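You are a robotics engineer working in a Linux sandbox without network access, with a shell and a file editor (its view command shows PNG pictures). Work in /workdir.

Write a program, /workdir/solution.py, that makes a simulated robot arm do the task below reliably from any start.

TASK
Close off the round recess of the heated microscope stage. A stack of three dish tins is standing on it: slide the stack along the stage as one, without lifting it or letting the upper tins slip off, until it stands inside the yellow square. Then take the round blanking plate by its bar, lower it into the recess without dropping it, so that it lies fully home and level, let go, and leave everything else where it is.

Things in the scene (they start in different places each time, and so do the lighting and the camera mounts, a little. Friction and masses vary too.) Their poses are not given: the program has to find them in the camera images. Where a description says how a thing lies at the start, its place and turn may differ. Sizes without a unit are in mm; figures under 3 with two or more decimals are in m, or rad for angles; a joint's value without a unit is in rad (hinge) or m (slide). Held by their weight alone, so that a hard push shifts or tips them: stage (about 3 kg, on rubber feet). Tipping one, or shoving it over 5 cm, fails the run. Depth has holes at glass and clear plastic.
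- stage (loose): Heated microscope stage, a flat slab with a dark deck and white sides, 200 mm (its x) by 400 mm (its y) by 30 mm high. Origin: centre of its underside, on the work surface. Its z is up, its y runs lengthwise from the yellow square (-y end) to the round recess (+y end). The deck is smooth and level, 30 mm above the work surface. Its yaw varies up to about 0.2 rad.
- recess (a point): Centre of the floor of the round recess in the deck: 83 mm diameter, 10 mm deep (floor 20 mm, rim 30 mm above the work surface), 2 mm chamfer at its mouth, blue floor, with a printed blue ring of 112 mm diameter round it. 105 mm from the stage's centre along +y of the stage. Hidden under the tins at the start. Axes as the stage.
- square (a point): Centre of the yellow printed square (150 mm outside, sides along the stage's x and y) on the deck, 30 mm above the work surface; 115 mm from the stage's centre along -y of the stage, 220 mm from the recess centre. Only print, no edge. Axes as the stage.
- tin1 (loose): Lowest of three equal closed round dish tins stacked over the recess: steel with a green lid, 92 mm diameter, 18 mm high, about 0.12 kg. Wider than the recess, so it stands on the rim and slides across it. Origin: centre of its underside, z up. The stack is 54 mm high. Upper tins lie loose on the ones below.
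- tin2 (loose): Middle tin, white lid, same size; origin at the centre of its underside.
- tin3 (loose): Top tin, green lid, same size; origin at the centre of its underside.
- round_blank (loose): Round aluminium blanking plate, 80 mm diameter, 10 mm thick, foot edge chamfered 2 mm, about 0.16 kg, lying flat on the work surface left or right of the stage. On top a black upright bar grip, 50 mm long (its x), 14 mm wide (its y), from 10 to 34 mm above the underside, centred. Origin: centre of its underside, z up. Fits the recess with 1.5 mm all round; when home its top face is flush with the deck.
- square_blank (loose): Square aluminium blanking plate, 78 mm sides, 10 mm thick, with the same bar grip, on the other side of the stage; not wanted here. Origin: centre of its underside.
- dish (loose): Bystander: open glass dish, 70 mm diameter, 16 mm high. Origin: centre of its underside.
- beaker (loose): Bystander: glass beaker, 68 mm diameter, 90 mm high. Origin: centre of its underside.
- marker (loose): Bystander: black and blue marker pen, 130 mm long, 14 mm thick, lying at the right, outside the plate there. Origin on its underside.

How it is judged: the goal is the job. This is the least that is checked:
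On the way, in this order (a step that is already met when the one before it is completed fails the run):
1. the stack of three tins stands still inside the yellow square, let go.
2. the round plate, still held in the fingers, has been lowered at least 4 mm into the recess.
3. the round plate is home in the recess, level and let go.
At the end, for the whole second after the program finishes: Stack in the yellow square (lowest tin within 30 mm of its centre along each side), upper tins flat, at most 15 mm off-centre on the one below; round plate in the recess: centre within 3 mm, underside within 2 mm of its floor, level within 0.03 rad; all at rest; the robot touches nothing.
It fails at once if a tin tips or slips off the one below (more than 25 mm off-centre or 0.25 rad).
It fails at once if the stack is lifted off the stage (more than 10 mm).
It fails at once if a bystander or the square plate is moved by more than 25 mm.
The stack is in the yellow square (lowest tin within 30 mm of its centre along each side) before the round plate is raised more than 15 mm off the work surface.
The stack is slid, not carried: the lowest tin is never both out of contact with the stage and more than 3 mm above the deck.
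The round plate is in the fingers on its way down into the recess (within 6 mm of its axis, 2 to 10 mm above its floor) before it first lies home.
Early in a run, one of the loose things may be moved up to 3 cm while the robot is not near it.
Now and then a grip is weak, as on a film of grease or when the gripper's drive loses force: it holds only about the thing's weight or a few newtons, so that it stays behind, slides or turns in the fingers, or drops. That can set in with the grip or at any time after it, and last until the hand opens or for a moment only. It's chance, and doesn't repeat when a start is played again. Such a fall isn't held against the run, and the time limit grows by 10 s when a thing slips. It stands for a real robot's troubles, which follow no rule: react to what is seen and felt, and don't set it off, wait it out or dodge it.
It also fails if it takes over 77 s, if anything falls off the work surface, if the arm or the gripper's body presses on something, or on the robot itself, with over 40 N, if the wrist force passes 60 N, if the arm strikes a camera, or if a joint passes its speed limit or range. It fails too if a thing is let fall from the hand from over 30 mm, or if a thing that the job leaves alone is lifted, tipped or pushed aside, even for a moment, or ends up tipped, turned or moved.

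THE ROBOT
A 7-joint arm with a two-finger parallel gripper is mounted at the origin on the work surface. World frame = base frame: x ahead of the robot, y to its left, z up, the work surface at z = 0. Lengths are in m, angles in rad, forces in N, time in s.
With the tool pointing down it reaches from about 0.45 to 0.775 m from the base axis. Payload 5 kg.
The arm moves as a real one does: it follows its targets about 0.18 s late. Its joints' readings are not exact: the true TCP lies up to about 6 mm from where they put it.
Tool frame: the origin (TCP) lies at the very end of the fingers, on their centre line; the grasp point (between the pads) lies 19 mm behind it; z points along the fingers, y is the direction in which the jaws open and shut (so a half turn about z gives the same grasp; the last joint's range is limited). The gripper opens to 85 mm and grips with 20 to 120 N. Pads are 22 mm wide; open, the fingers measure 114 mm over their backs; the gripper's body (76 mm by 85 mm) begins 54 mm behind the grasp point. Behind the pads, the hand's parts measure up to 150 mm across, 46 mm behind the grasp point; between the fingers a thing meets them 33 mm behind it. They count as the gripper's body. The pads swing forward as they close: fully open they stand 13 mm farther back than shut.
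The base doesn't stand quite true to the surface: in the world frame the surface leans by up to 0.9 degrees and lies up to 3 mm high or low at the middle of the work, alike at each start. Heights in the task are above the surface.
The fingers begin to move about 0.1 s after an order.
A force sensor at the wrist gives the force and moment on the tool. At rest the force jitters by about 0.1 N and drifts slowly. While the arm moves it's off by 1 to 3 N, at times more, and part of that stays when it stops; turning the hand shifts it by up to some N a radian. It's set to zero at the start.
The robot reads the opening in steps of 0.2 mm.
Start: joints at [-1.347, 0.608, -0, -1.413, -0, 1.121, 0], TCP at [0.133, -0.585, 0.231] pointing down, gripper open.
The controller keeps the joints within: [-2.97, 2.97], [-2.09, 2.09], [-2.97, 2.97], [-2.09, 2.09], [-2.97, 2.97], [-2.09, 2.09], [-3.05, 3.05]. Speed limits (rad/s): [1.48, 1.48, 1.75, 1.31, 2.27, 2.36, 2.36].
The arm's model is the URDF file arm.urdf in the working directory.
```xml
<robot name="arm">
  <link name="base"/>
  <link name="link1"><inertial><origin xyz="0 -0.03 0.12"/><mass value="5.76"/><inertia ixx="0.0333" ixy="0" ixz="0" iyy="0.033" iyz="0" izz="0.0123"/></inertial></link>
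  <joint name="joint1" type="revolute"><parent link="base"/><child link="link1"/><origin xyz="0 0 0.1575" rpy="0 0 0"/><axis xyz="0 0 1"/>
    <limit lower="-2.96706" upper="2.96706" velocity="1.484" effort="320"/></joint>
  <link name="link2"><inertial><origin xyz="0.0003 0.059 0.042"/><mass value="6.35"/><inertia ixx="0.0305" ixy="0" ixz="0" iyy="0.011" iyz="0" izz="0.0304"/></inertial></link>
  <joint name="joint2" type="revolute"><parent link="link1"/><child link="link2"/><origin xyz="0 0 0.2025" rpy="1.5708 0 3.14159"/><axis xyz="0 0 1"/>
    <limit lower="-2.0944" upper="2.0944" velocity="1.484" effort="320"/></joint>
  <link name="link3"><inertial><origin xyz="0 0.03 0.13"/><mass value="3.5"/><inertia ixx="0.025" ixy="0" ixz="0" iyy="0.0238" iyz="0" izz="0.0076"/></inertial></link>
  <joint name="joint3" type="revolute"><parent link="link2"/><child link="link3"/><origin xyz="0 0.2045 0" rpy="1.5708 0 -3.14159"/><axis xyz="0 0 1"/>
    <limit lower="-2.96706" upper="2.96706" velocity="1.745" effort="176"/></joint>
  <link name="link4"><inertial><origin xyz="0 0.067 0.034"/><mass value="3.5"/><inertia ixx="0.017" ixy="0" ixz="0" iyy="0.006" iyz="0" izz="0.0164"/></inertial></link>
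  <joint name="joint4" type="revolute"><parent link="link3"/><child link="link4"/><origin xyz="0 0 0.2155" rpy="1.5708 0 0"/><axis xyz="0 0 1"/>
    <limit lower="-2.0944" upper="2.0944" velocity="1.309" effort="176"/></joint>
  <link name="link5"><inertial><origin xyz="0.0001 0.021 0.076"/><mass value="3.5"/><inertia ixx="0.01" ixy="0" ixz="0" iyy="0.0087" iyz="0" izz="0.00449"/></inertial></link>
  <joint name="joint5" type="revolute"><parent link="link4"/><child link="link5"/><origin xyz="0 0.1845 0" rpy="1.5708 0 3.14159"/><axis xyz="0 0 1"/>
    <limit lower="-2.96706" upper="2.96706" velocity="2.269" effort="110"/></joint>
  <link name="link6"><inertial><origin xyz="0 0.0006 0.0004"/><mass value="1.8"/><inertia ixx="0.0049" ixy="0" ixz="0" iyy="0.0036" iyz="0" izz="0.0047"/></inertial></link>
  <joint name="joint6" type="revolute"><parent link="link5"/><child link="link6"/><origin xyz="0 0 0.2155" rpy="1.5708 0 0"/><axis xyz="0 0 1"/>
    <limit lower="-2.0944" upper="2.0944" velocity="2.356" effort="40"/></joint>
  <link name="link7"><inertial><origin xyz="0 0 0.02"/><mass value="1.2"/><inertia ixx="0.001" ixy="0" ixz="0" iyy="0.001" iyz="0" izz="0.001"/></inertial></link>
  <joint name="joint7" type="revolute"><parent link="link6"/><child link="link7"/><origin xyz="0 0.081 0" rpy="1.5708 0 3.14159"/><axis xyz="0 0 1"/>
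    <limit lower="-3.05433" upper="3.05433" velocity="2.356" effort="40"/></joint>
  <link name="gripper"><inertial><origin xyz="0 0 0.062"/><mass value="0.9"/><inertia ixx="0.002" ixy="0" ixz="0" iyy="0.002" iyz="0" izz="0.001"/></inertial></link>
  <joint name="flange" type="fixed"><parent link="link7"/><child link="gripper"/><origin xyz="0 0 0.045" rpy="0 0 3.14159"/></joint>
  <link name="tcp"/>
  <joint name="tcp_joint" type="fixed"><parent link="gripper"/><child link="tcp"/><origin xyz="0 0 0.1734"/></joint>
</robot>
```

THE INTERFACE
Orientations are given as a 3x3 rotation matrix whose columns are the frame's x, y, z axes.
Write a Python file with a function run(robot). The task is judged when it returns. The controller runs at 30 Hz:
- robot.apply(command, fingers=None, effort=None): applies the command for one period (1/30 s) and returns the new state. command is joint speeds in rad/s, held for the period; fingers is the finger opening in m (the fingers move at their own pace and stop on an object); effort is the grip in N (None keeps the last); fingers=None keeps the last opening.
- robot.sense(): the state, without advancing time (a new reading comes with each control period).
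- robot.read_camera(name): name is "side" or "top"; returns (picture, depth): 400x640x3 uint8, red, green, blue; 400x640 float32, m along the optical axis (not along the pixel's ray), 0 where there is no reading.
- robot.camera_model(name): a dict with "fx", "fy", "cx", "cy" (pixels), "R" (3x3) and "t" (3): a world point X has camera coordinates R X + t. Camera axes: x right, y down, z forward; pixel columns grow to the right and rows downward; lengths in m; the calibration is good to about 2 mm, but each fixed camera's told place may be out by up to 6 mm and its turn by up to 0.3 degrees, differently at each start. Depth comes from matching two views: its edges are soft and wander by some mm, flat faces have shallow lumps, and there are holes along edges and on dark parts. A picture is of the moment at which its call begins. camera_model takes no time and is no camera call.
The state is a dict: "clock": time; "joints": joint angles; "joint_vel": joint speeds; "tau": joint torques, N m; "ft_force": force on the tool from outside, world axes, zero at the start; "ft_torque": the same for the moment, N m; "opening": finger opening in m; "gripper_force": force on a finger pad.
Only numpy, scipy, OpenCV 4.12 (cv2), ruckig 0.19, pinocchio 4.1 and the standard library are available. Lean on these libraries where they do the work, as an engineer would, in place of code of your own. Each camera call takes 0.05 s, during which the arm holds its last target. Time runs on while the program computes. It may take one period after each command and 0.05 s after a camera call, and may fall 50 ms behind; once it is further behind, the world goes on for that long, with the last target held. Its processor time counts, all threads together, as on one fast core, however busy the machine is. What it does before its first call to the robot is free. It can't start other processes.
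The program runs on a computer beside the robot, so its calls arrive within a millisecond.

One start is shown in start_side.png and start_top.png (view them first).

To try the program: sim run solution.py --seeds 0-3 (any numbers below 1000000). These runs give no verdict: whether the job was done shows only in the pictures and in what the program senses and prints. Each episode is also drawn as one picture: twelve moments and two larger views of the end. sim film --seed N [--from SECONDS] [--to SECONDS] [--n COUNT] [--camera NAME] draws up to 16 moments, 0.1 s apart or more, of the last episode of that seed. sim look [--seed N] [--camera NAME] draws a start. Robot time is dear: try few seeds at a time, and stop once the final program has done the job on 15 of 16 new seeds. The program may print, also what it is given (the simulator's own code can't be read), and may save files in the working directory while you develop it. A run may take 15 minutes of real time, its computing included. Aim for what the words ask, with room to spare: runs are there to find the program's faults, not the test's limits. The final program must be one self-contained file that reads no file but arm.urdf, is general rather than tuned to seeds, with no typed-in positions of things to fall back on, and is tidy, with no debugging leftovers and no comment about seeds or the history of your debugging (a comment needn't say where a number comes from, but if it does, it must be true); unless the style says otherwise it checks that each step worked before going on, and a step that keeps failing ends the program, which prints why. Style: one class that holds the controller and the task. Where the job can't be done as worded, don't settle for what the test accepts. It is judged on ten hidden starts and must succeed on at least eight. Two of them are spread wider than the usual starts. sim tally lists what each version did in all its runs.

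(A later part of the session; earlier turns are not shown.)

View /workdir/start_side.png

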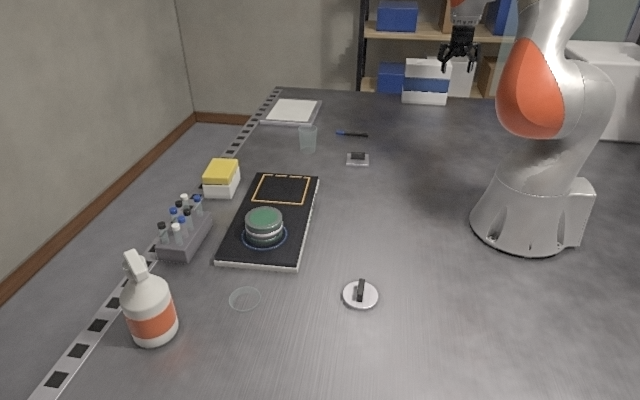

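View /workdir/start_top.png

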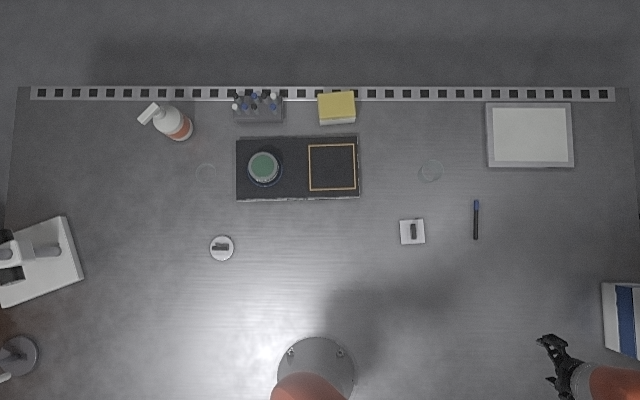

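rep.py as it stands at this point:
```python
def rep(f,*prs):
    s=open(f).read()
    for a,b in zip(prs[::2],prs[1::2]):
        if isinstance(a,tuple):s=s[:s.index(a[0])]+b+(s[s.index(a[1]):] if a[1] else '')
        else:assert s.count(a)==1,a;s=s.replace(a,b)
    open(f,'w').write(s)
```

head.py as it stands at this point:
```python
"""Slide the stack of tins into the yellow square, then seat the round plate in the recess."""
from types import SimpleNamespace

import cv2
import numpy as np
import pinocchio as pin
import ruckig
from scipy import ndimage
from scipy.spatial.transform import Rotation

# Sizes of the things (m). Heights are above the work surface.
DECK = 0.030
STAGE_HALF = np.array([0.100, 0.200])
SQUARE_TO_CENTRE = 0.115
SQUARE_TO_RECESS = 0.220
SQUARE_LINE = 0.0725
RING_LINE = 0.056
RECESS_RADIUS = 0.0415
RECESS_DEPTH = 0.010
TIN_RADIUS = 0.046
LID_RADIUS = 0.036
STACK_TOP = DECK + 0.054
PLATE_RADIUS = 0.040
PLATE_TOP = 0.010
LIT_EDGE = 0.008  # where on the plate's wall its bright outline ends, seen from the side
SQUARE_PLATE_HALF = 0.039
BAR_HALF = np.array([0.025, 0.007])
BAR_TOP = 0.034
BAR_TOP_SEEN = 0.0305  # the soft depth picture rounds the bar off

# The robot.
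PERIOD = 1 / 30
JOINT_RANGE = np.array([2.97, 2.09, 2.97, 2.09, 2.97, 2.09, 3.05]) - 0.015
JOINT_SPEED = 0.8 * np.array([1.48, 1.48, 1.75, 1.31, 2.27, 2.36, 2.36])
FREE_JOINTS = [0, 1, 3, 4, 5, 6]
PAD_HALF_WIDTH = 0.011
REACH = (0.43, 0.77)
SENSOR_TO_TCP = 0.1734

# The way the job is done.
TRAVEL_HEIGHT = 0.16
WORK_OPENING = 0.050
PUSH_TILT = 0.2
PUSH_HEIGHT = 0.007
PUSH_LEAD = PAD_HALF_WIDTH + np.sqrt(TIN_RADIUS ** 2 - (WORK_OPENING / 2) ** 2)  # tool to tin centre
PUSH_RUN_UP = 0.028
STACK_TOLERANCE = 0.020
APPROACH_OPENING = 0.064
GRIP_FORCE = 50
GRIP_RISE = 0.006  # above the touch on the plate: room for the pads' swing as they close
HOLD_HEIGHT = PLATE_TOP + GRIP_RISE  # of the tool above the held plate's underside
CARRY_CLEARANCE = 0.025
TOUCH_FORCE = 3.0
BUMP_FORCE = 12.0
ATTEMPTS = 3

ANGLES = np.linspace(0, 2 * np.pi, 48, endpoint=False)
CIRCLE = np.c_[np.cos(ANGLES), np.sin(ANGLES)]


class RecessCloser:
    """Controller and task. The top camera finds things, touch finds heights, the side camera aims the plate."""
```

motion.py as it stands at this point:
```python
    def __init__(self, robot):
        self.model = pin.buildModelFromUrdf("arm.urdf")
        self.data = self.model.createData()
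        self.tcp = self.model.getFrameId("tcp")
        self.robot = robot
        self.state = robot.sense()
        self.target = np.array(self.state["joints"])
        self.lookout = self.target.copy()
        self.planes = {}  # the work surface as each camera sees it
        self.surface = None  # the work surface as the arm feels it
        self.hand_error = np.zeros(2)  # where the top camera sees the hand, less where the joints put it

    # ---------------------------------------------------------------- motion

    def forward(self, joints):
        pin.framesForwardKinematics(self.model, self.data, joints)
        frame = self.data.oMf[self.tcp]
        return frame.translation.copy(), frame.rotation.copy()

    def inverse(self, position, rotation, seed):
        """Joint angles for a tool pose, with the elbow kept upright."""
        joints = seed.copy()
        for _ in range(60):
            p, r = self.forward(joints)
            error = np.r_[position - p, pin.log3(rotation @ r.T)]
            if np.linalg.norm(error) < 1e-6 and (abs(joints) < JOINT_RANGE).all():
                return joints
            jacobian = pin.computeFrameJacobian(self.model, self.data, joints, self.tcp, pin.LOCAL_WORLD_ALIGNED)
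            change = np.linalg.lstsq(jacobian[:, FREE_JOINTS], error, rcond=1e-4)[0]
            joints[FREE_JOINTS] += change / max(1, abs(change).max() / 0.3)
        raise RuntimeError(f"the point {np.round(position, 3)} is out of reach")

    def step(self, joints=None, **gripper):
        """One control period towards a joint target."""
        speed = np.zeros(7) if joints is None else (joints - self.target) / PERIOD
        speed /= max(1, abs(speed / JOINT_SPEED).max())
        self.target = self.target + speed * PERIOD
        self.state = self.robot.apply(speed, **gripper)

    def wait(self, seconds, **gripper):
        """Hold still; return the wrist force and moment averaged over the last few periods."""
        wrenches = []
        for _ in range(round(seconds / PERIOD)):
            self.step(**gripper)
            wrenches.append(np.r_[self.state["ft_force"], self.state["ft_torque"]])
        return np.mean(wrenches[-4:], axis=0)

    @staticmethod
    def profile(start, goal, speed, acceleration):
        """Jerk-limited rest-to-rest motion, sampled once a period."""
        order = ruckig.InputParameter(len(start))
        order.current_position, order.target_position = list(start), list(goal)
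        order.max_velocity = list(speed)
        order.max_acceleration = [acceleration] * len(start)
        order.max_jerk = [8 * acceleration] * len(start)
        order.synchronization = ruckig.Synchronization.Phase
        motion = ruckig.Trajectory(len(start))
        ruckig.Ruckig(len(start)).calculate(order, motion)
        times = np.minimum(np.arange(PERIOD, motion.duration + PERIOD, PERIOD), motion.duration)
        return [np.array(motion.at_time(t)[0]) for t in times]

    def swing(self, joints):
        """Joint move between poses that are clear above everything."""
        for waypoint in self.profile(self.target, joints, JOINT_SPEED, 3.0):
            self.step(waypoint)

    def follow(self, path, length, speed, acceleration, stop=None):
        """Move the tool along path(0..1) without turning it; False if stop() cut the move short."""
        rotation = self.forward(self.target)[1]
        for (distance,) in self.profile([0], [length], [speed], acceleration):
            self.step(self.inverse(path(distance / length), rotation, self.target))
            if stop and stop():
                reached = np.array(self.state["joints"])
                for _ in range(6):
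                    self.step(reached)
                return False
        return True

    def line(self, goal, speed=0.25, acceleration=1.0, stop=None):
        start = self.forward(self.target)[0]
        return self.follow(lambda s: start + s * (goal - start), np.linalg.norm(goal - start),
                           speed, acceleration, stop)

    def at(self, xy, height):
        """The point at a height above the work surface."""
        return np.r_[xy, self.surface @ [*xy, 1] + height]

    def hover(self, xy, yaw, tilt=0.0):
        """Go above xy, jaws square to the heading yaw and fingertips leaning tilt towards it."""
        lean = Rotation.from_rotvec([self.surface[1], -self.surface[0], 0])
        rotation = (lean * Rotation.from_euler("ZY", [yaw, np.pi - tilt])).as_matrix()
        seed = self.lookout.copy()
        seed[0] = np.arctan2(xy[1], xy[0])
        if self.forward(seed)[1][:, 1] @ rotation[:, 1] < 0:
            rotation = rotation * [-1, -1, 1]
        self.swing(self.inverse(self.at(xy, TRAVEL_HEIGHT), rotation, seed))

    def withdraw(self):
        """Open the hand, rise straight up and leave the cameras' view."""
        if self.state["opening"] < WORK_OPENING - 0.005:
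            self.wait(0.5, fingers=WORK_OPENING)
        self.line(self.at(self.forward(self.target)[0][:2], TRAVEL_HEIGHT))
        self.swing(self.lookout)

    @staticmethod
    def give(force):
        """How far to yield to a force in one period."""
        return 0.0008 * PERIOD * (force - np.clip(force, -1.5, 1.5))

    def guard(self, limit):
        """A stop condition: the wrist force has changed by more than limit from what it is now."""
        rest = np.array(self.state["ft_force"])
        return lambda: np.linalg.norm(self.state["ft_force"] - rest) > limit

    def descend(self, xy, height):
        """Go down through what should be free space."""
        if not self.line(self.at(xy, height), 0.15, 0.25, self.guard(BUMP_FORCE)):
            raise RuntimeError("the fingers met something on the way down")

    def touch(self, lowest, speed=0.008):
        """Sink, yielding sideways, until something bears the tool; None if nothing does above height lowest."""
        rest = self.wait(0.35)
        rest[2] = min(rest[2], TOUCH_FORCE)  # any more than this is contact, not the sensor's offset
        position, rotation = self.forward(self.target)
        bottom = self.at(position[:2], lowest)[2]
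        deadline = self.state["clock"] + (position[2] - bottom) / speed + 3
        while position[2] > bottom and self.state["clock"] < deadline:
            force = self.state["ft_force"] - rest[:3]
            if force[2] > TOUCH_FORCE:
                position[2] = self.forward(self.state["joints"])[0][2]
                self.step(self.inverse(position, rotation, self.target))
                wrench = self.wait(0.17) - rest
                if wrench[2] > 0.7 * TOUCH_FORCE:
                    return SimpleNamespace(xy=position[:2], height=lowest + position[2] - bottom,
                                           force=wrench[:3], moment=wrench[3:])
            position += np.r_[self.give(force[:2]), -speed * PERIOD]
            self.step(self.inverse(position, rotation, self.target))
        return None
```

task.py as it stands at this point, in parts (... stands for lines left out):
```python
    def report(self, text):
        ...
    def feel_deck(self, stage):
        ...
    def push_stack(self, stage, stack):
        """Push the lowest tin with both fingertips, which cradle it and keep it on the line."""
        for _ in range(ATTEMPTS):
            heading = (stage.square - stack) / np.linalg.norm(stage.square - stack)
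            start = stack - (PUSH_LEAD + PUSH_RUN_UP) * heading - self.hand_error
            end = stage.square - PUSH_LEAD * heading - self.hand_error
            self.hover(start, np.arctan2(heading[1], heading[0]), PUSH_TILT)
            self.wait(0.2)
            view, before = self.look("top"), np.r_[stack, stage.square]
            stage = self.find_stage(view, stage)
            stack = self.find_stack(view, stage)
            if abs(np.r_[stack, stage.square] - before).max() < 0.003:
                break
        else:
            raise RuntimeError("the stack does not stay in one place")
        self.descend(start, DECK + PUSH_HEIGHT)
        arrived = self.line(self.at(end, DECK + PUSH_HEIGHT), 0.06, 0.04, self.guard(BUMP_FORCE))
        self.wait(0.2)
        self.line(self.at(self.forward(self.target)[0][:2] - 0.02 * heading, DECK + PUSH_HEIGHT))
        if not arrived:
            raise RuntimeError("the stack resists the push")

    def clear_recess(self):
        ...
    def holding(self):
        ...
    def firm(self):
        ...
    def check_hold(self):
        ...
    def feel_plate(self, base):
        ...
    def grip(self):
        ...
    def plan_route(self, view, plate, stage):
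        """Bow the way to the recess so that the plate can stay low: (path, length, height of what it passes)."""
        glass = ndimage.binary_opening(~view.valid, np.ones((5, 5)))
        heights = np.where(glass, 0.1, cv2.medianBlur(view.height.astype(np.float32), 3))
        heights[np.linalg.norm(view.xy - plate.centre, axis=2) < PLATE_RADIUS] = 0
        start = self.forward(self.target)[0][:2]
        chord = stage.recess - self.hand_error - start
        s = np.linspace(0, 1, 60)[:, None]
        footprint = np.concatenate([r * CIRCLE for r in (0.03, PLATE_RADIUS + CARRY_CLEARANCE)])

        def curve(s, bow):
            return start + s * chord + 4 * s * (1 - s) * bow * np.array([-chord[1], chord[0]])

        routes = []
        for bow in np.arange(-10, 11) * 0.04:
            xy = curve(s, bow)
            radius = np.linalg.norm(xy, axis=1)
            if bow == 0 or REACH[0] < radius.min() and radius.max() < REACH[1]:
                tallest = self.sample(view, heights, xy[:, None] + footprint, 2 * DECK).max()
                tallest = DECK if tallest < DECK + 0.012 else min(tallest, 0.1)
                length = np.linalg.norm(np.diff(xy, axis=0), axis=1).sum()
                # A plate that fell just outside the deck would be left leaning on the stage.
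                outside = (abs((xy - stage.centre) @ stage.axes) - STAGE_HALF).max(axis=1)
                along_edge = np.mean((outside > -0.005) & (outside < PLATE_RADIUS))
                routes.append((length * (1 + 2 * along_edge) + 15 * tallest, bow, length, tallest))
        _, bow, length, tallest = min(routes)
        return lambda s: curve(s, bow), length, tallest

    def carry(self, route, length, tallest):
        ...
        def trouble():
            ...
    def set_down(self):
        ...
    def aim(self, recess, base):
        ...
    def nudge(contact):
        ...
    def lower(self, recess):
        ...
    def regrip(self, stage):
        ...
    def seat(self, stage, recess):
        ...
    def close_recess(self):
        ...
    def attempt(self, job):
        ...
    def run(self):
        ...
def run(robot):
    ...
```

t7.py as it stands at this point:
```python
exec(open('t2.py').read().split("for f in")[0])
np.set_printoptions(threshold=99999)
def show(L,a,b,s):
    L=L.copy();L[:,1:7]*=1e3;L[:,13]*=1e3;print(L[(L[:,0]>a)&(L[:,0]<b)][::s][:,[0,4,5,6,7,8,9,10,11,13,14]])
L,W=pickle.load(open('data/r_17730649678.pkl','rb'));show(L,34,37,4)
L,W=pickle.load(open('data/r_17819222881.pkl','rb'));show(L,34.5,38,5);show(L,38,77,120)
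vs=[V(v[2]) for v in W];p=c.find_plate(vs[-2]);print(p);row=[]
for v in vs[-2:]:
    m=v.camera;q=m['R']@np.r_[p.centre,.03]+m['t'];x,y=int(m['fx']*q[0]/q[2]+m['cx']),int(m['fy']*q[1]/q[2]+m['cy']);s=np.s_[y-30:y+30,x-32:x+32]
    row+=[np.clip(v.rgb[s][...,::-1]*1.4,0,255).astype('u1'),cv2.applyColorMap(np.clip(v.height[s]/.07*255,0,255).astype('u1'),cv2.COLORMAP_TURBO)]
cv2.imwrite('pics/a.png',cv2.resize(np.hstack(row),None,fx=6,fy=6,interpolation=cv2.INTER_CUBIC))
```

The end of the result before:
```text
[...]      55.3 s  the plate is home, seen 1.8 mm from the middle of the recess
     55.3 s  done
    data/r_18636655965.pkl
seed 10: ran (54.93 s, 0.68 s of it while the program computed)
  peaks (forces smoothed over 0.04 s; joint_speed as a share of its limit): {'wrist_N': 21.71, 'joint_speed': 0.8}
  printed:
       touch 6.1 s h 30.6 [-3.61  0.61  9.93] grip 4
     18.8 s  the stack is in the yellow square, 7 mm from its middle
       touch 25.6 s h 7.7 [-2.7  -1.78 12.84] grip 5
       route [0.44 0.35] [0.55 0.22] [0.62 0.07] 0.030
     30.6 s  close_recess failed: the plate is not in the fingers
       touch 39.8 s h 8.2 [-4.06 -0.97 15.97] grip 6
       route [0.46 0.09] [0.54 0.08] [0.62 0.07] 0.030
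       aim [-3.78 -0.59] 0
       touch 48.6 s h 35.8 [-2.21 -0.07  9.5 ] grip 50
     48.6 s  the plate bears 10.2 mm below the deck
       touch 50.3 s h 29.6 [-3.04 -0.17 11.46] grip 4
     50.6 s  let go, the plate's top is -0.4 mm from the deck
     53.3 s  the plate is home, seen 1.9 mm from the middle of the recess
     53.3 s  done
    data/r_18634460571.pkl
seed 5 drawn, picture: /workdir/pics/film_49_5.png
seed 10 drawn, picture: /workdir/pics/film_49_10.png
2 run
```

```bash
cd /workdir; python3 - <<'E'
from rep import rep
rep('head.py','REACH = (0.43, 0.77)\n','REACH = (0.43, 0.77)\nWRIST_REACH = 0.795\nWRIST_TO_TCP = 0.2994\n')
rep('motion.py',("    def hover","        seed = self.lookout.copy()"),'''    def hover(self, xy, yaw, tilt=0.0):
        """Go above xy, jaws square to the heading yaw and fingertips leaning tilt towards it.

        At the edge of the arm's reach the fingertips also lean outwards.
        """
        attitude = Rotation.from_euler("ZY", [yaw, np.pi - tilt])
        wrist = xy - attitude.apply([0, 0, WRIST_TO_TCP])[:2]
        lean = self.surface[:2] + wrist * max(0, 1 - WRIST_REACH / np.linalg.norm(wrist)) / WRIST_TO_TCP
        rotation = (Rotation.from_rotvec([lean[1], -lean[0], 0]) * attitude).as_matrix()
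''')
rep('task.py','''        self.descend(start, DECK + PUSH_HEIGHT)
''','''        jaw_slope = abs(self.forward(self.target)[1][2, 1])
        height = DECK + PUSH_HEIGHT + jaw_slope * WORK_OPENING / 2
        self.descend(start, height)
''','self.at(end, DECK + PUSH_HEIGHT)','self.at(end, height)','heading, DECK + PUSH_HEIGHT))','heading, height))',
'if bow == 0 or REACH[0] < radius.min() and radius.max() < REACH[1]:','if radius.min() >= min(REACH[0], *radius[[0, -1]]) and radius.max() <= max(REACH[1], *radius[[0, -1]]):',
'        _, bow, length, tallest = min(routes)','        if not routes:\n            raise RuntimeError("no way to the recess is within reach")\n        _, bow, length, tallest = min(routes)')
E
cat head.py motion.py vision.py task.py > solution.py
cat > t8.py <<'E'
from solution import *
import itertools
class R:
    q=np.array([-1.347,.608,0,-1.413,0,1.121,0])
    def sense(s):return dict(joints=s.q,ft_force=np.zeros(3),clock=0)
    def apply(s,v,**k):s.q=s.q+v/30;s.z.append(c.forward(s.q)[0][2]);return s.sense()
for x,y,w in itertools.product((.45,.72),(-.15,0,.14),(-.27,.27)):
    r=R();r.z=[];c=RecessCloser(r);c.surface=np.array([.013,.004,-.008]);a=np.array([-np.sin(w),np.cos(w)]);C=np.array([x,y])
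    try:
        c.hover(C-.04*a,w-np.pi/2);c.hover(C+.183*a,w-np.pi/2,.2);z=min(r.z);sl=c.forward(c.target)[1][2,1]
        c.descend(C+.183*a,.037);c.line(c.at(C-.065*a,.037),.06,.04);c.line(c.at(C-.045*a,.16));r.z=[];c.swing(c.lookout);print(x,y,w,'ok minz %.3f %.3f slope %.2f'%(z,min(r.z),sl))
    except RuntimeError as e:print(x,y,w,e)
E
python3 t8.py; awk 'length>120' solution.py; cat solution.py | sed -n '1,60p;/- the stack/,$p'
```

```text
0.45 -0.15 -0.27 ok minz 0.156 0.156 slope 0.01
0.45 -0.15 0.27 the point [0.401 0.026 0.157] is out of reach
0.45 0 -0.27 ok minz 0.157 0.158 slope 0.01
0.45 0 0.27 ok minz 0.156 0.157 slope 0.01
0.45 0.14 -0.27 ok minz 0.158 0.158 slope 0.01
0.45 0.14 0.27 ok minz 0.157 0.158 slope 0.01
0.72 -0.15 -0.27 ok minz 0.160 0.160 slope 0.01
0.72 -0.15 0.27 ok minz 0.160 0.161 slope -0.01
0.72 0 -0.27 ok minz 0.161 0.161 slope 0.08
0.72 0 0.27 ok minz 0.160 0.161 slope -0.01
0.72 0.14 -0.27 ok minz 0.162 0.162 slope 0.20
0.72 0.14 0.27 ok minz 0.160 0.162 slope 0.01
"""Slide the stack of tins into the yellow square, then seat the round plate in the recess."""
from types import SimpleNamespace

import cv2
import numpy as np
import pinocchio as pin
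import ruckig
from scipy import ndimage
from scipy.spatial.transform import Rotation

# Sizes of the things (m). Heights are above the work surface.
DECK = 0.030
STAGE_HALF = np.array([0.100, 0.200])
SQUARE_TO_CENTRE = 0.115
SQUARE_TO_RECESS = 0.220
SQUARE_LINE = 0.0725
RING_LINE = 0.056
RECESS_RADIUS = 0.0415
RECESS_DEPTH = 0.010
TIN_RADIUS = 0.046
LID_RADIUS = 0.036
STACK_TOP = DECK + 0.054
PLATE_RADIUS = 0.040
PLATE_TOP = 0.010
LIT_EDGE = 0.008  # where on the plate's wall its bright outline ends, seen from the side
SQUARE_PLATE_HALF = 0.039
BAR_HALF = np.array([0.025, 0.007])
BAR_TOP = 0.034
BAR_TOP_SEEN = 0.0305  # the soft depth picture rounds the bar off

# The robot.
PERIOD = 1 / 30
JOINT_RANGE = np.array([2.97, 2.09, 2.97, 2.09, 2.97, 2.09, 3.05]) - 0.015
JOINT_SPEED = 0.8 * np.array([1.48, 1.48, 1.75, 1.31, 2.27, 2.36, 2.36])
FREE_JOINTS = [0, 1, 3, 4, 5, 6]
PAD_HALF_WIDTH = 0.011
REACH = (0.43, 0.77)
WRIST_REACH = 0.795
WRIST_TO_TCP = 0.2994
SENSOR_TO_TCP = 0.1734

# The way the job is done.
TRAVEL_HEIGHT = 0.16
WORK_OPENING = 0.050
PUSH_TILT = 0.2
PUSH_HEIGHT = 0.007
PUSH_LEAD = PAD_HALF_WIDTH + np.sqrt(TIN_RADIUS ** 2 - (WORK_OPENING / 2) ** 2)  # tool to tin centre
PUSH_RUN_UP = 0.028
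STACK_TOLERANCE = 0.020
APPROACH_OPENING = 0.064
GRIP_FORCE = 50
GRIP_RISE = 0.006  # above the touch on the plate: room for the pads' swing as they close
HOLD_HEIGHT = PLATE_TOP + GRIP_RISE  # of the tool above the held plate's underside
CARRY_CLEARANCE = 0.025
TOUCH_FORCE = 3.0
BUMP_FORCE = 12.0
ATTEMPTS = 3

ANGLES = np.linspace(0, 2 * np.pi, 48, endpoint=False)
CIRCLE = np.c_[np.cos(ANGLES), np.sin(ANGLES)]
    # ---------------------------------------------------------------- the stack

    def report(self, text):
        print(f"{self.state['clock']:5.1f} s  {text}")

    def feel_deck(self, stage):
        """Touch the bare deck, to refer all heights to the fingertips."""
        spot = stage.centre - 0.04 * stage.axes[:, 1]
        self.hover(spot, stage.yaw - np.pi / 2)
        self.descend(spot, DECK + 0.016)
        contact = self.touch(DECK - 0.020)
        if contact is None:
            raise RuntimeError("the deck was not felt where it was seen")
        self.surface[2] += contact.height - DECK
        self.line(self.at(spot, TRAVEL_HEIGHT))

    def push_stack(self, stage, stack):
        """Push the lowest tin with both fingertips, which cradle it and keep it on the line."""
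        for _ in range(ATTEMPTS):
            heading = (stage.square - stack) / np.linalg.norm(stage.square - stack)
            start = stack - (PUSH_LEAD + PUSH_RUN_UP) * heading - self.hand_error
            end = stage.square - PUSH_LEAD * heading - self.hand_error
            self.hover(start, np.arctan2(heading[1], heading[0]), PUSH_TILT)
            self.wait(0.2)
            view, before = self.look("top"), np.r_[stack, stage.square]
            stage = self.find_stage(view, stage)
            stack = self.find_stack(view, stage)
            if abs(np.r_[stack, stage.square] - before).max() < 0.003:
                break
        else:
            raise RuntimeError("the stack does not stay in one place")
        jaw_slope = abs(self.forward(self.target)[1][2, 1])
        height = DECK + PUSH_HEIGHT + jaw_slope * WORK_OPENING / 2
        self.descend(start, height)
        arrived = self.line(self.at(end, height), 0.06, 0.04, self.guard(BUMP_FORCE))
        self.wait(0.2)
        self.line(self.at(self.forward(self.target)[0][:2] - 0.02 * heading, height))
        if not arrived:
            raise RuntimeError("the stack resists the push")

    def clear_recess(self):
        """Slide the stack into the yellow square and see that it stands there."""
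        view = self.look("top")
        stage = self.find_stage(view)
        stack = self.find_stack(view, stage)
        if self.surface is None:
            self.surface = (view.plane + self.look("side", frames=1).plane) / 2
            self.feel_deck(stage)
        self.push_stack(stage, stack)
        self.withdraw()
        view = self.look("top")
        stage = self.find_stage(view)
        miss = self.find_stack(view, stage) - stage.square
        offset = abs(miss @ stage.axes).max()
        # The fingertips left the stack at a known place, so a small miss measures the hand against the camera.
        if offset < 0.03:
            self.hand_error += miss
        if offset > STACK_TOLERANCE:
            raise RuntimeError(f"the stack is {1000 * offset:.0f} mm from the middle of the yellow square")
        self.report(f"the stack is in the yellow square, {1000 * offset:.0f} mm from its middle")

    # ---------------------------------------------------------------- the plate

    def holding(self):
        return abs(self.state["opening"] - 2 * BAR_HALF[1]) < 0.005

    def firm(self):
        return self.holding() and self.state["gripper_force"] > 0.8 * GRIP_FORCE

    def check_hold(self):
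        if not self.holding():
            raise RuntimeError("the plate is not in the fingers")

    def feel_plate(self, base):
        """Set the open fingertips on the plate either side of its bar; the height of its top."""
        self.wait(0.2, fingers=WORK_OPENING)
        contact = self.touch(base - 0.008)
        if contact is None:
            raise RuntimeError("the plate was not felt where it should be")
        self.line(self.at(contact.xy, contact.height + GRIP_RISE))
        return contact.height

    def grip(self):
        """Close on the bar, yielding sideways should the plate not be free to centre itself."""
        for _ in range(ATTEMPTS):
            rest = self.wait(0.25)
            position, rotation = self.forward(self.target)
            for opening in np.r_[np.linspace(WORK_OPENING, 0, 22), np.zeros(8)]:
                position[:2] += self.give(self.state["ft_force"][:2] - rest[:2])
                self.step(self.inverse(position, rotation, self.target), fingers=opening)
            self.check_hold()
            if self.firm():
                return
            self.report("the grip is weak; gripping again")
            self.wait(0.4, fingers=WORK_OPENING)
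        raise RuntimeError("the grip stays weak")

    def plan_route(self, view, plate, stage):
        """Bow the way to the recess so that the plate can stay low: (path, length, height of what it passes)."""
        glass = ndimage.binary_opening(~view.valid, np.ones((5, 5)))
        heights = np.where(glass, 0.1, cv2.medianBlur(view.height.astype(np.float32), 3))
        heights[np.linalg.norm(view.xy - plate.centre, axis=2) < PLATE_RADIUS] = 0
        start = self.forward(self.target)[0][:2]
        chord = stage.recess - self.hand_error - start
        s = np.linspace(0, 1, 60)[:, None]
        footprint = np.concatenate([r * CIRCLE for r in (0.03, PLATE_RADIUS + CARRY_CLEARANCE)])

        def curve(s, bow):
            return start + s * chord + 4 * s * (1 - s) * bow * np.array([-chord[1], chord[0]])

        routes = []
        for bow in np.arange(-10, 11) * 0.04:
            xy = curve(s, bow)
            radius = np.linalg.norm(xy, axis=1)
            if radius.min() >= min(REACH[0], *radius[[0, -1]]) and radius.max() <= max(REACH[1], *radius[[0, -1]]):
                tallest = self.sample(view, heights, xy[:, None] + footprint, 2 * DECK).max()
                tallest = DECK if tallest < DECK + 0.012 else min(tallest, 0.1)
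                length = np.linalg.norm(np.diff(xy, axis=0), axis=1).sum()
                # A plate that fell just outside the deck would be left leaning on the stage.
                outside = (abs((xy - stage.centre) @ stage.axes) - STAGE_HALF).max(axis=1)
                along_edge = np.mean((outside > -0.005) & (outside < PLATE_RADIUS))
                routes.append((length * (1 + 2 * along_edge) + 15 * tallest, bow, length, tallest))
        if not routes:
            raise RuntimeError("no way to the recess is within reach")
        _, bow, length, tallest = min(routes)
        return lambda s: curve(s, bow), length, tallest

    def carry(self, route, length, tallest):
        """Lift the plate and take it along the route, watching the grip and the wrist force."""
        height = tallest + CARRY_CLEARANCE + HOLD_HEIGHT
        if not self.line(self.at(route(0), height), 0.15, 0.5, stop=lambda: not self.firm()):
            self.set_down()
            raise RuntimeError("the grip weakened, so the plate was set down")
        bumped = self.guard(BUMP_FORCE)

        def trouble():
            return not self.holding() or bumped()

        if not (self.follow(lambda s: self.at(route(s), height), length, 0.25, 0.6, trouble)
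                and self.line(self.at(route(1), DECK + CARRY_CLEARANCE + HOLD_HEIGHT), 0.15, 0.5, trouble)):
            self.set_down()
            raise RuntimeError("the plate met something on the way and was set down")

    def set_down(self):
        """Sink until the held plate rests on whatever is under it."""
        self.check_hold()
        self.touch(PLATE_TOP, speed=0.015)
        self.check_hold()

    def aim(self, recess, base):
        """Where the hand must be to centre the held plate on the recess; None if the side camera cannot tell."""
        if recess is None:
            return None
        centre = self.find_held_plate(self.look("side", frames=2), recess, base)
        return None if centre is None else self.forward(self.target)[0][:2] + recess - centre

    @staticmethod
    def nudge(contact):
        """Step towards the recess: the way its chamfer pushes, or away from where the flat rim bears."""
        sideways = np.linalg.norm(contact.force[:2])
        if sideways > 0.4 * contact.force[2]:
            return 0.002 * contact.force[:2] / sideways
        moment = contact.moment + np.cross([0, 0, SENSOR_TO_TCP + PLATE_TOP], contact.force)
        return 0.003 * np.array([moment[1], -moment[0]]) / np.linalg.norm(moment[:2])

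    def lower(self, recess):
        """Lower the held plate onto the recess floor; False if it does not get there with this grip."""
        base = DECK + 0.005
        if not self.firm() or self.touch(base + HOLD_HEIGHT, speed=0.015):
            return False
        self.wait(0.3)
        xy = self.aim(recess, base)
        if xy is not None and not self.line(self.at(xy, base + HOLD_HEIGHT), 0.015, 0.1, self.guard(2 * TOUCH_FORCE)):
            return False
        for _ in range(8):
            if not self.firm():
                return False
            contact = self.touch(DECK - RECESS_DEPTH + HOLD_HEIGHT - 0.006)
            if contact is None or not self.holding():
                return False
            depth = DECK + HOLD_HEIGHT - contact.height
            self.report(f"the plate bears {1000 * depth:.1f} mm below the deck")
            if not -0.002 < depth < 0.005:
                return depth > RECESS_DEPTH - 0.0025
            for xy in (contact.xy, contact.xy + self.nudge(contact)):
                self.line(self.at(xy, DECK + 0.002 + HOLD_HEIGHT))
        return False

    def regrip(self, stage):
        """Stand the plate on the bare deck beside the recess, grip it afresh and bring it back."""
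        self.check_hold()
        self.report("the plate is loose or has shifted in the fingers; gripping it afresh")
        height = DECK + CARRY_CLEARANCE + HOLD_HEIGHT
        recess = stage.recess - self.hand_error
        spot = recess - 0.08 * stage.axes[:, 1]
        self.line(self.at(self.forward(self.target)[0][:2], height))
        self.line(self.at(spot, height))
        self.set_down()
        self.feel_plate(DECK)
        self.grip()
        self.line(self.at(spot, height))
        self.line(self.at(recess, height))

    def seat(self, stage, recess):
        """Put the plate home, let go, and feel that its top is flush with the deck."""
        for attempt in range(ATTEMPTS):
            if attempt:
                self.regrip(stage)
            if self.lower(recess):
                proud = self.feel_plate(DECK - RECESS_DEPTH) - DECK
                self.report(f"let go, the plate's top is {1000 * proud:+.1f} mm from the deck")
                if proud < 0.002:
                    return
                self.grip()
        self.set_down()
        raise RuntimeError("the plate does not go into the recess")

    def close_recess(self):
        """Fetch the round plate from wherever it lies, seat it and see that it is home."""
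        view = self.look("top")
        stage, plate = self.find_stage(view), self.find_plate(view)
        recess = self.find_recess(self.look("side"), stage.recess)
        spot = plate.centre - self.hand_error
        self.step(fingers=APPROACH_OPENING)
        self.hover(spot, plate.yaw)
        # A plate that is off the work surface may be lying askew.
        self.descend(spot, plate.base + PLATE_TOP + (0.025 if plate.base else 0.008))
        self.feel_plate(plate.base)
        self.grip()
        self.carry(*self.plan_route(view, plate, stage))
        self.seat(stage, recess)
        self.withdraw()
        view = self.look("top")
        offset = np.linalg.norm(self.find_plate(view).centre - self.find_stage(view).recess)
        if offset > 0.005:
            raise RuntimeError(f"the plate lies {1000 * offset:.0f} mm from the middle of the recess")
        self.report(f"the plate is home, seen {1000 * offset:.1f} mm from the middle of the recess")

    # ---------------------------------------------------------------- the job

    def attempt(self, job):
        """Try a step a few times, each from a fresh look; False if it keeps failing."""
        for _ in range(ATTEMPTS):
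            try:
                job()
                return True
            except RuntimeError as fault:
                self.report(f"{job.__name__} failed: {fault}")
                self.withdraw()
        return False

    def run(self):
        self.step(fingers=WORK_OPENING, effort=GRIP_FORCE)
        done = self.attempt(self.clear_recess) and self.attempt(self.close_recess)
        self.report("done" if done else f"stopped: that step failed {ATTEMPTS} times")


def run(robot):
    RecessCloser(robot).run()
```

```bash
cd /workdir; python3 - <<'E'
from rep import rep
r='''    def report(self, text):
        print(f"{self.state['clock']:5.1f} s  {text}")

'''
rep('task.py',r,'','    def attempt(',r+'    def attempt(')
E
cat head.py motion.py vision.py task.py > solution.py; sim run solution.py --seeds 100-107
```

```text
seed 100: ran (42.28 s, 0.49 s of it while the program computed)
  peaks (forces smoothed over 0.04 s; joint_speed as a share of its limit): {'wrist_N': 17.32, 'joint_speed': 0.8}
  printed:
     18.8 s  the stack is in the yellow square, 6 mm from its middle
     36.1 s  the plate bears 9.4 mm below the deck
     38.1 s  let go, the plate's top is +0.3 mm from the deck
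     40.7 s  the plate is home, seen 1.7 mm from the middle of the recess
     40.7 s  done
seed 101: ran (41.91 s, 0.49 s of it while the program computed)
  peaks (forces smoothed over 0.04 s; joint_speed as a share of its limit): {'wrist_N': 24.05, 'joint_speed': 0.8}
  printed:
     19.7 s  the stack is in the yellow square, 3 mm from its middle
     35.8 s  the plate bears 9.6 mm below the deck
     37.8 s  let go, the plate's top is +0.1 mm from the deck
     40.4 s  the plate is home, seen 0.4 mm from the middle of the recess
     40.4 s  done
seed 102: ran (42.9 s, 0.52 s of it while the program computed)
  peaks (forces smoothed over 0.04 s; joint_speed as a share of its limit): {'wrist_N': 20.39, 'joint_speed': 0.8}
  printed:
     20.1 s  the stack is in the yellow square, 5 mm from its middle
     36.6 s  the plate bears 9.4 mm below the deck
     38.6 s  let go, the plate's top is +0.3 mm from the deck
     41.3 s  the plate is home, seen 2.3 mm from the middle of the recess
     41.3 s  done
seed 103: ran (42.8 s, 0.48 s of it while the program computed)
  peaks (forces smoothed over 0.04 s; joint_speed as a share of its limit): {'wrist_N': 16.48, 'joint_speed': 0.8}
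  printed:
     20.1 s  the stack is in the yellow square, 11 mm from its middle
     36.5 s  the plate bears 10.2 mm below the deck
     38.5 s  let go, the plate's top is -0.5 mm from the deck
     41.2 s  the plate is home, seen 1.3 mm from the middle of the recess
     41.2 s  done
seed 104: ran (40.2 s, 0.38 s of it while the program computed)
  peaks (forces smoothed over 0.04 s; joint_speed as a share of its limit): {'wrist_N': 17.92, 'joint_speed': 0.8}
  printed:
     18.5 s  the stack is in the yellow square, 6 mm from its middle
     34.0 s  the plate bears 9.6 mm below the deck
     36.0 s  let go, the plate's top is +0.3 mm from the deck
     38.6 s  the plate is home, seen 0.8 mm from the middle of the recess
     38.6 s  done
seed 105: ran (41.64 s, 0.53 s of it while the program computed)
  peaks (forces smoothed over 0.04 s; joint_speed as a share of its limit): {'wrist_N': 16.95, 'joint_speed': 0.8}
  printed:
     19.5 s  the stack is in the yellow square, 7 mm from its middle
     35.4 s  the plate bears 10.2 mm below the deck
     37.4 s  let go, the plate's top is -0.3 mm from the deck
     40.1 s  the plate is home, seen 0.5 mm from the middle of the recess
     40.1 s  done
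seed 106: ran (40.9 s, 0.48 s of it while the program computed)
  peaks (forces smoothed over 0.04 s; joint_speed as a share of its limit): {'wrist_N': 16.99, 'joint_speed': 0.8}
  printed:
     19.0 s  the stack is in the yellow square, 3 mm from its middle
     34.6 s  the plate bears 9.4 mm below the deck
     36.5 s  let go, the plate's top is +0.5 mm from the deck
     39.3 s  the plate is home, seen 2.3 mm from the middle of the recess
     39.3 s  done
seed 107: ran (41.6 s, 0.45 s of it while the program computed)
  peaks (forces smoothed over 0.04 s; joint_speed as a share of its limit): {'wrist_N': 19.63, 'joint_speed': 0.8}
  printed:
     19.8 s  the stack is in the yellow square, 7 mm from its middle
     35.4 s  the plate bears 9.3 mm below the deck
     37.4 s  let go, the plate's top is +0.6 mm from the deck
     40.0 s  the plate is home, seen 2.1 mm from the middle of the recess
     40.0 s  done
seed 100 drawn, picture: /workdir/pics/film_57_100.png
seed 101 drawn, picture: /workdir/pics/film_57_101.png
seed 102 drawn, picture: /workdir/pics/film_57_102.png
seed 103 drawn, picture: /workdir/pics/film_57_103.png
seed 104 drawn, picture: /workdir/pics/film_57_104.png
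seed 105 drawn, picture: /workdir/pics/film_57_105.png
seed 106 drawn, picture: /workdir/pics/film_57_106.png
seed 107 drawn, picture: /workdir/pics/film_57_107.png
8 run
```

```bash
cd /workdir; sim run solution.py --seeds 108-115; python3 - <<'E'
import cv2,glob,numpy as np
T=[]
for s in range(100,116):
    im=cv2.imread(sorted(glob.glob('pics/film_*_%d.png'%s))[-1]);t=cv2.resize(im[760:1000,70:530],None,fx=1,fy=1);cv2.putText(t,str(s),(5,232),0,.6,(0,255,255),2);T.append(t)
cv2.imwrite('pics/a.png',np.vstack([np.hstack(T[i:i+4]) for i in range(0,16,4)]))
E
```

View /workdir/pics/a.png

```text
seed 108: ran (41.27 s, 0.48 s of it while the program computed)
  peaks (forces smoothed over 0.04 s; joint_speed as a share of its limit): {'wrist_N': 17.95, 'joint_speed': 0.8}
  printed:
     19.7 s  the stack is in the yellow square, 3 mm from its middle
     35.1 s  the plate bears 10.1 mm below the deck
     37.1 s  let go, the plate's top is -0.2 mm from the deck
     39.7 s  the plate is home, seen 1.6 mm from the middle of the recess
     39.7 s  done
seed 109: ran (43.5 s, 0.48 s of it while the program computed)
  peaks (forces smoothed over 0.04 s; joint_speed as a share of its limit): {'wrist_N': 14.47, 'joint_speed': 0.8}
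  printed:
     19.6 s  the stack is in the yellow square, 7 mm from its middle
     27.6 s  the grip is weak; gripping again
     37.3 s  the plate bears 9.4 mm below the deck
     39.3 s  let go, the plate's top is +0.4 mm from the deck
     42.0 s  the plate is home, seen 1.3 mm from the middle of the recess
     42.0 s  done
seed 110: ran (42.98 s, 0.53 s of it while the program computed)
  peaks (forces smoothed over 0.04 s; joint_speed as a share of its limit): {'wrist_N': 17.42, 'joint_speed': 0.8}
  printed:
     19.9 s  the stack is in the yellow square, 16 mm from its middle
     36.6 s  the plate bears 9.1 mm below the deck
     38.5 s  let go, the plate's top is +0.8 mm from the deck
     41.4 s  the plate is home, seen 2.0 mm from the middle of the recess
     41.4 s  done
seed 111: ran (43.23 s, 0.54 s of it while the program computed)
  peaks (forces smoothed over 0.04 s; joint_speed as a share of its limit): {'wrist_N': 23.07, 'joint_speed': 0.8}
  printed:
     20.9 s  the stack is in the yellow square, 4 mm from its middle
     37.0 s  the plate bears 9.7 mm below the deck
     39.0 s  let go, the plate's top is -0.0 mm from the deck
     41.6 s  the plate is home, seen 2.4 mm from the middle of the recess
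     41.6 s  done
seed 112: ran (41.68 s, 0.5 s of it while the program computed)
  peaks (forces smoothed over 0.04 s; joint_speed as a share of its limit): {'wrist_N': 27.55, 'joint_speed': 0.8}
  printed:
     19.7 s  the stack is in the yellow square, 8 mm from its middle
     35.3 s  the plate bears 9.8 mm below the deck
     37.3 s  let go, the plate's top is +0.1 mm from the deck
     40.1 s  the plate is home, seen 1.4 mm from the middle of the recess
     40.1 s  done
seed 113: ran (54.25 s, 0.47 s of it while the program computed)
  peaks (forces smoothed over 0.04 s; joint_speed as a share of its limit): {'wrist_N': 20.39, 'joint_speed': 0.8}
  printed:
     20.4 s  the stack is in the yellow square, 5 mm from its middle
     34.6 s  the plate bears -2.6 mm below the deck
     34.6 s  the plate is loose or has shifted in the fingers; gripping it afresh
     48.0 s  the plate bears 9.9 mm below the deck
     50.0 s  let go, the plate's top is +0.0 mm from the deck
     52.7 s  the plate is home, seen 1.2 mm from the middle of the recess
     52.7 s  done
seed 114: ran (42.02 s, 0.47 s of it while the program computed)
  peaks (forces smoothed over 0.04 s; joint_speed as a share of its limit): {'wrist_N': 24.95, 'joint_speed': 0.8}
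  printed:
     20.2 s  the stack is in the yellow square, 8 mm from its middle
     35.8 s  the plate bears 10.2 mm below the deck
     37.8 s  let go, the plate's top is -0.2 mm from the deck
     40.5 s  the plate is home, seen 0.7 mm from the middle of the recess
     40.5 s  done
seed 115: ran (41.98 s, 0.49 s of it while the program computed)
  peaks (forces smoothed over 0.04 s; joint_speed as a share of its limit): {'wrist_N': 17.26, 'joint_speed': 0.8}
  printed:
     20.0 s  the stack is in the yellow square, 12 mm from its middle
     35.8 s  the plate bears 9.9 mm below the deck
     37.8 s  let go, the plate's top is +0.1 mm from the deck
     40.4 s  the plate is home, seen 1.4 mm from the middle of the recess
     40.4 s  done
seed 108 drawn, picture: /workdir/pics/film_65_108.png
seed 109 drawn, picture: /workdir/pics/film_65_109.png
seed 110 drawn, picture: /workdir/pics/film_65_110.png
seed 111 drawn, picture: /workdir/pics/film_65_111.png
seed 112 drawn, picture: /workdir/pics/film_65_112.png
seed 113 drawn, picture: /workdir/pics/film_65_113.png
seed 114 drawn, picture: /workdir/pics/film_65_114.png
seed 115 drawn, picture: /workdir/pics/film_65_115.png
8 run
```

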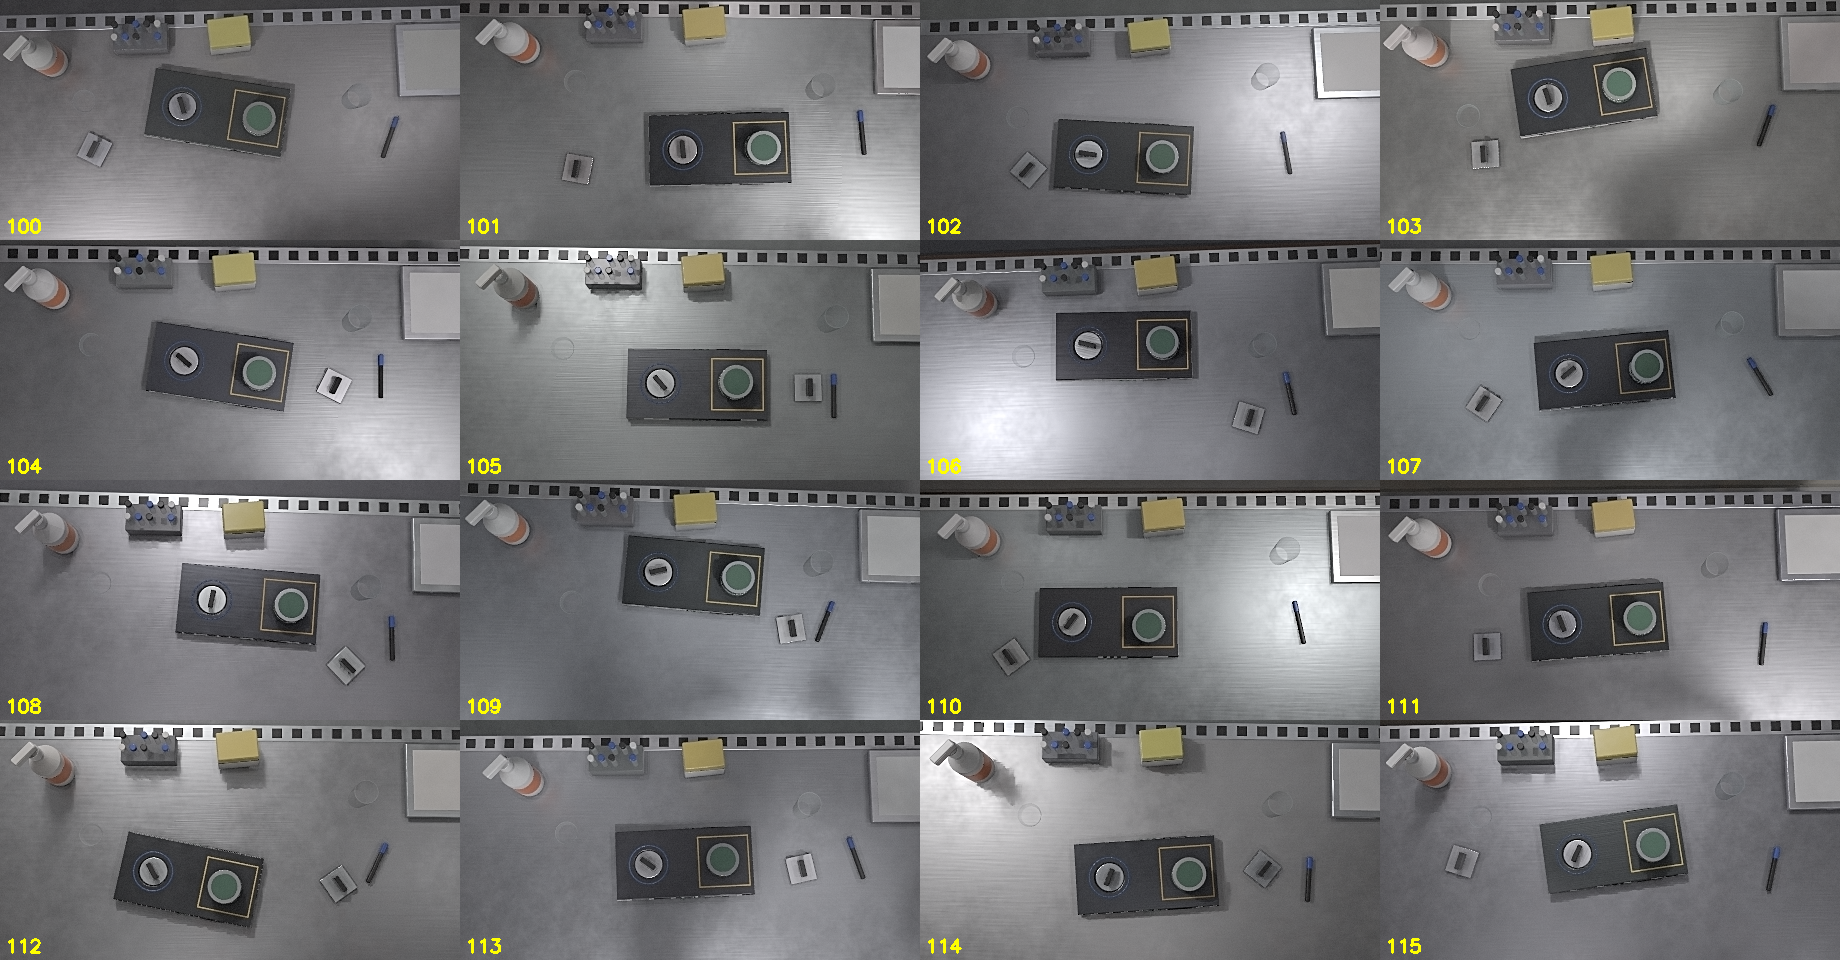

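View /workdir/pics/film_65_110.png

```bash
cd /workdir; sim tally | tail -40; grep -nE "dbg|cands|seed [0-9]|pickle|open\(" solution.py; rm -rf data old; wc -l solution.py
```

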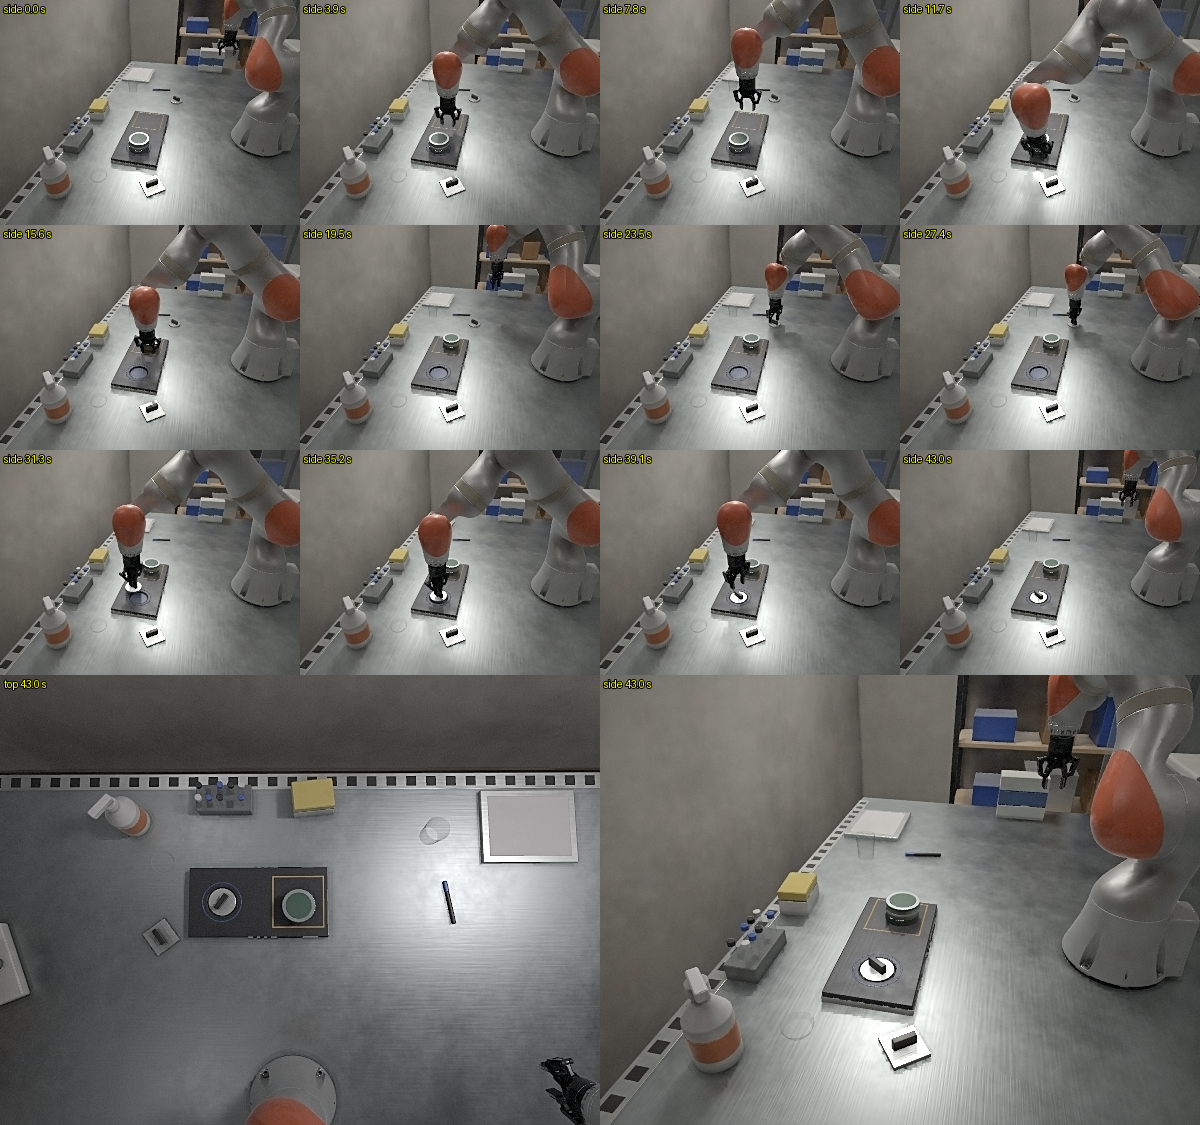

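```text
versions 1-5: 34 runs
version 6, d.py: 3 runs, on seeds 9,12-13; peak wrist force 22 N, highest fall 0 mm, largest shift of a thing to be left alone 0 mm
version 7, i_edge.py: 1 runs, on seeds 5; peak wrist force 19 N, highest fall 14 mm, largest shift of a thing to be left alone 0 mm
version 8, i_rim.py: 1 runs, on seeds 6; peak wrist force 18 N, highest fall 12 mm, largest shift of a thing to be left alone 0 mm
version 9, i_blind.py: 1 runs, on seeds 10; peak wrist force 17 N, highest fall 0 mm, largest shift of a thing to be left alone 0 mm
version 10, i_edge.py: 1 runs, on seeds 5; peak wrist force 17 N, highest fall 10 mm, largest shift of a thing to be left alone 0 mm
version 11, i_rim.py: 1 runs, on seeds 6; peak wrist force 17 N, highest fall 16 mm, largest shift of a thing to be left alone 0 mm
version 12, i_slip.py: 1 runs, on seeds 3; peak wrist force 45 N, highest fall 1 mm, largest shift of a thing to be left alone 0 mm
version 13, i_edge.py: 2 runs, on seeds 5,8; peak wrist force 49 N, highest fall 16 mm, largest shift of a thing to be left alone 0 mm
version 14, i_edge.py: 1 runs, on seeds 5; peak wrist force 23 N, highest fall 9 mm, largest shift of a thing to be left alone 0 mm
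version 15, i_slip2.py: 1 runs, on seeds 3; peak wrist force 19 N, highest fall 0 mm, largest shift of a thing to be left alone 0 mm
version 16, i_lean.py: 2 runs, on seeds 5,10; peak wrist force 29 N, highest fall 15 mm, largest shift of a thing to be left alone 0 mm
version 17, solution.py as it stands: 16 runs, on seeds 100-115; peak wrist force 28 N, highest fall 0 mm, largest shift of a thing to be left alone 0 mm
664 solution.py
```

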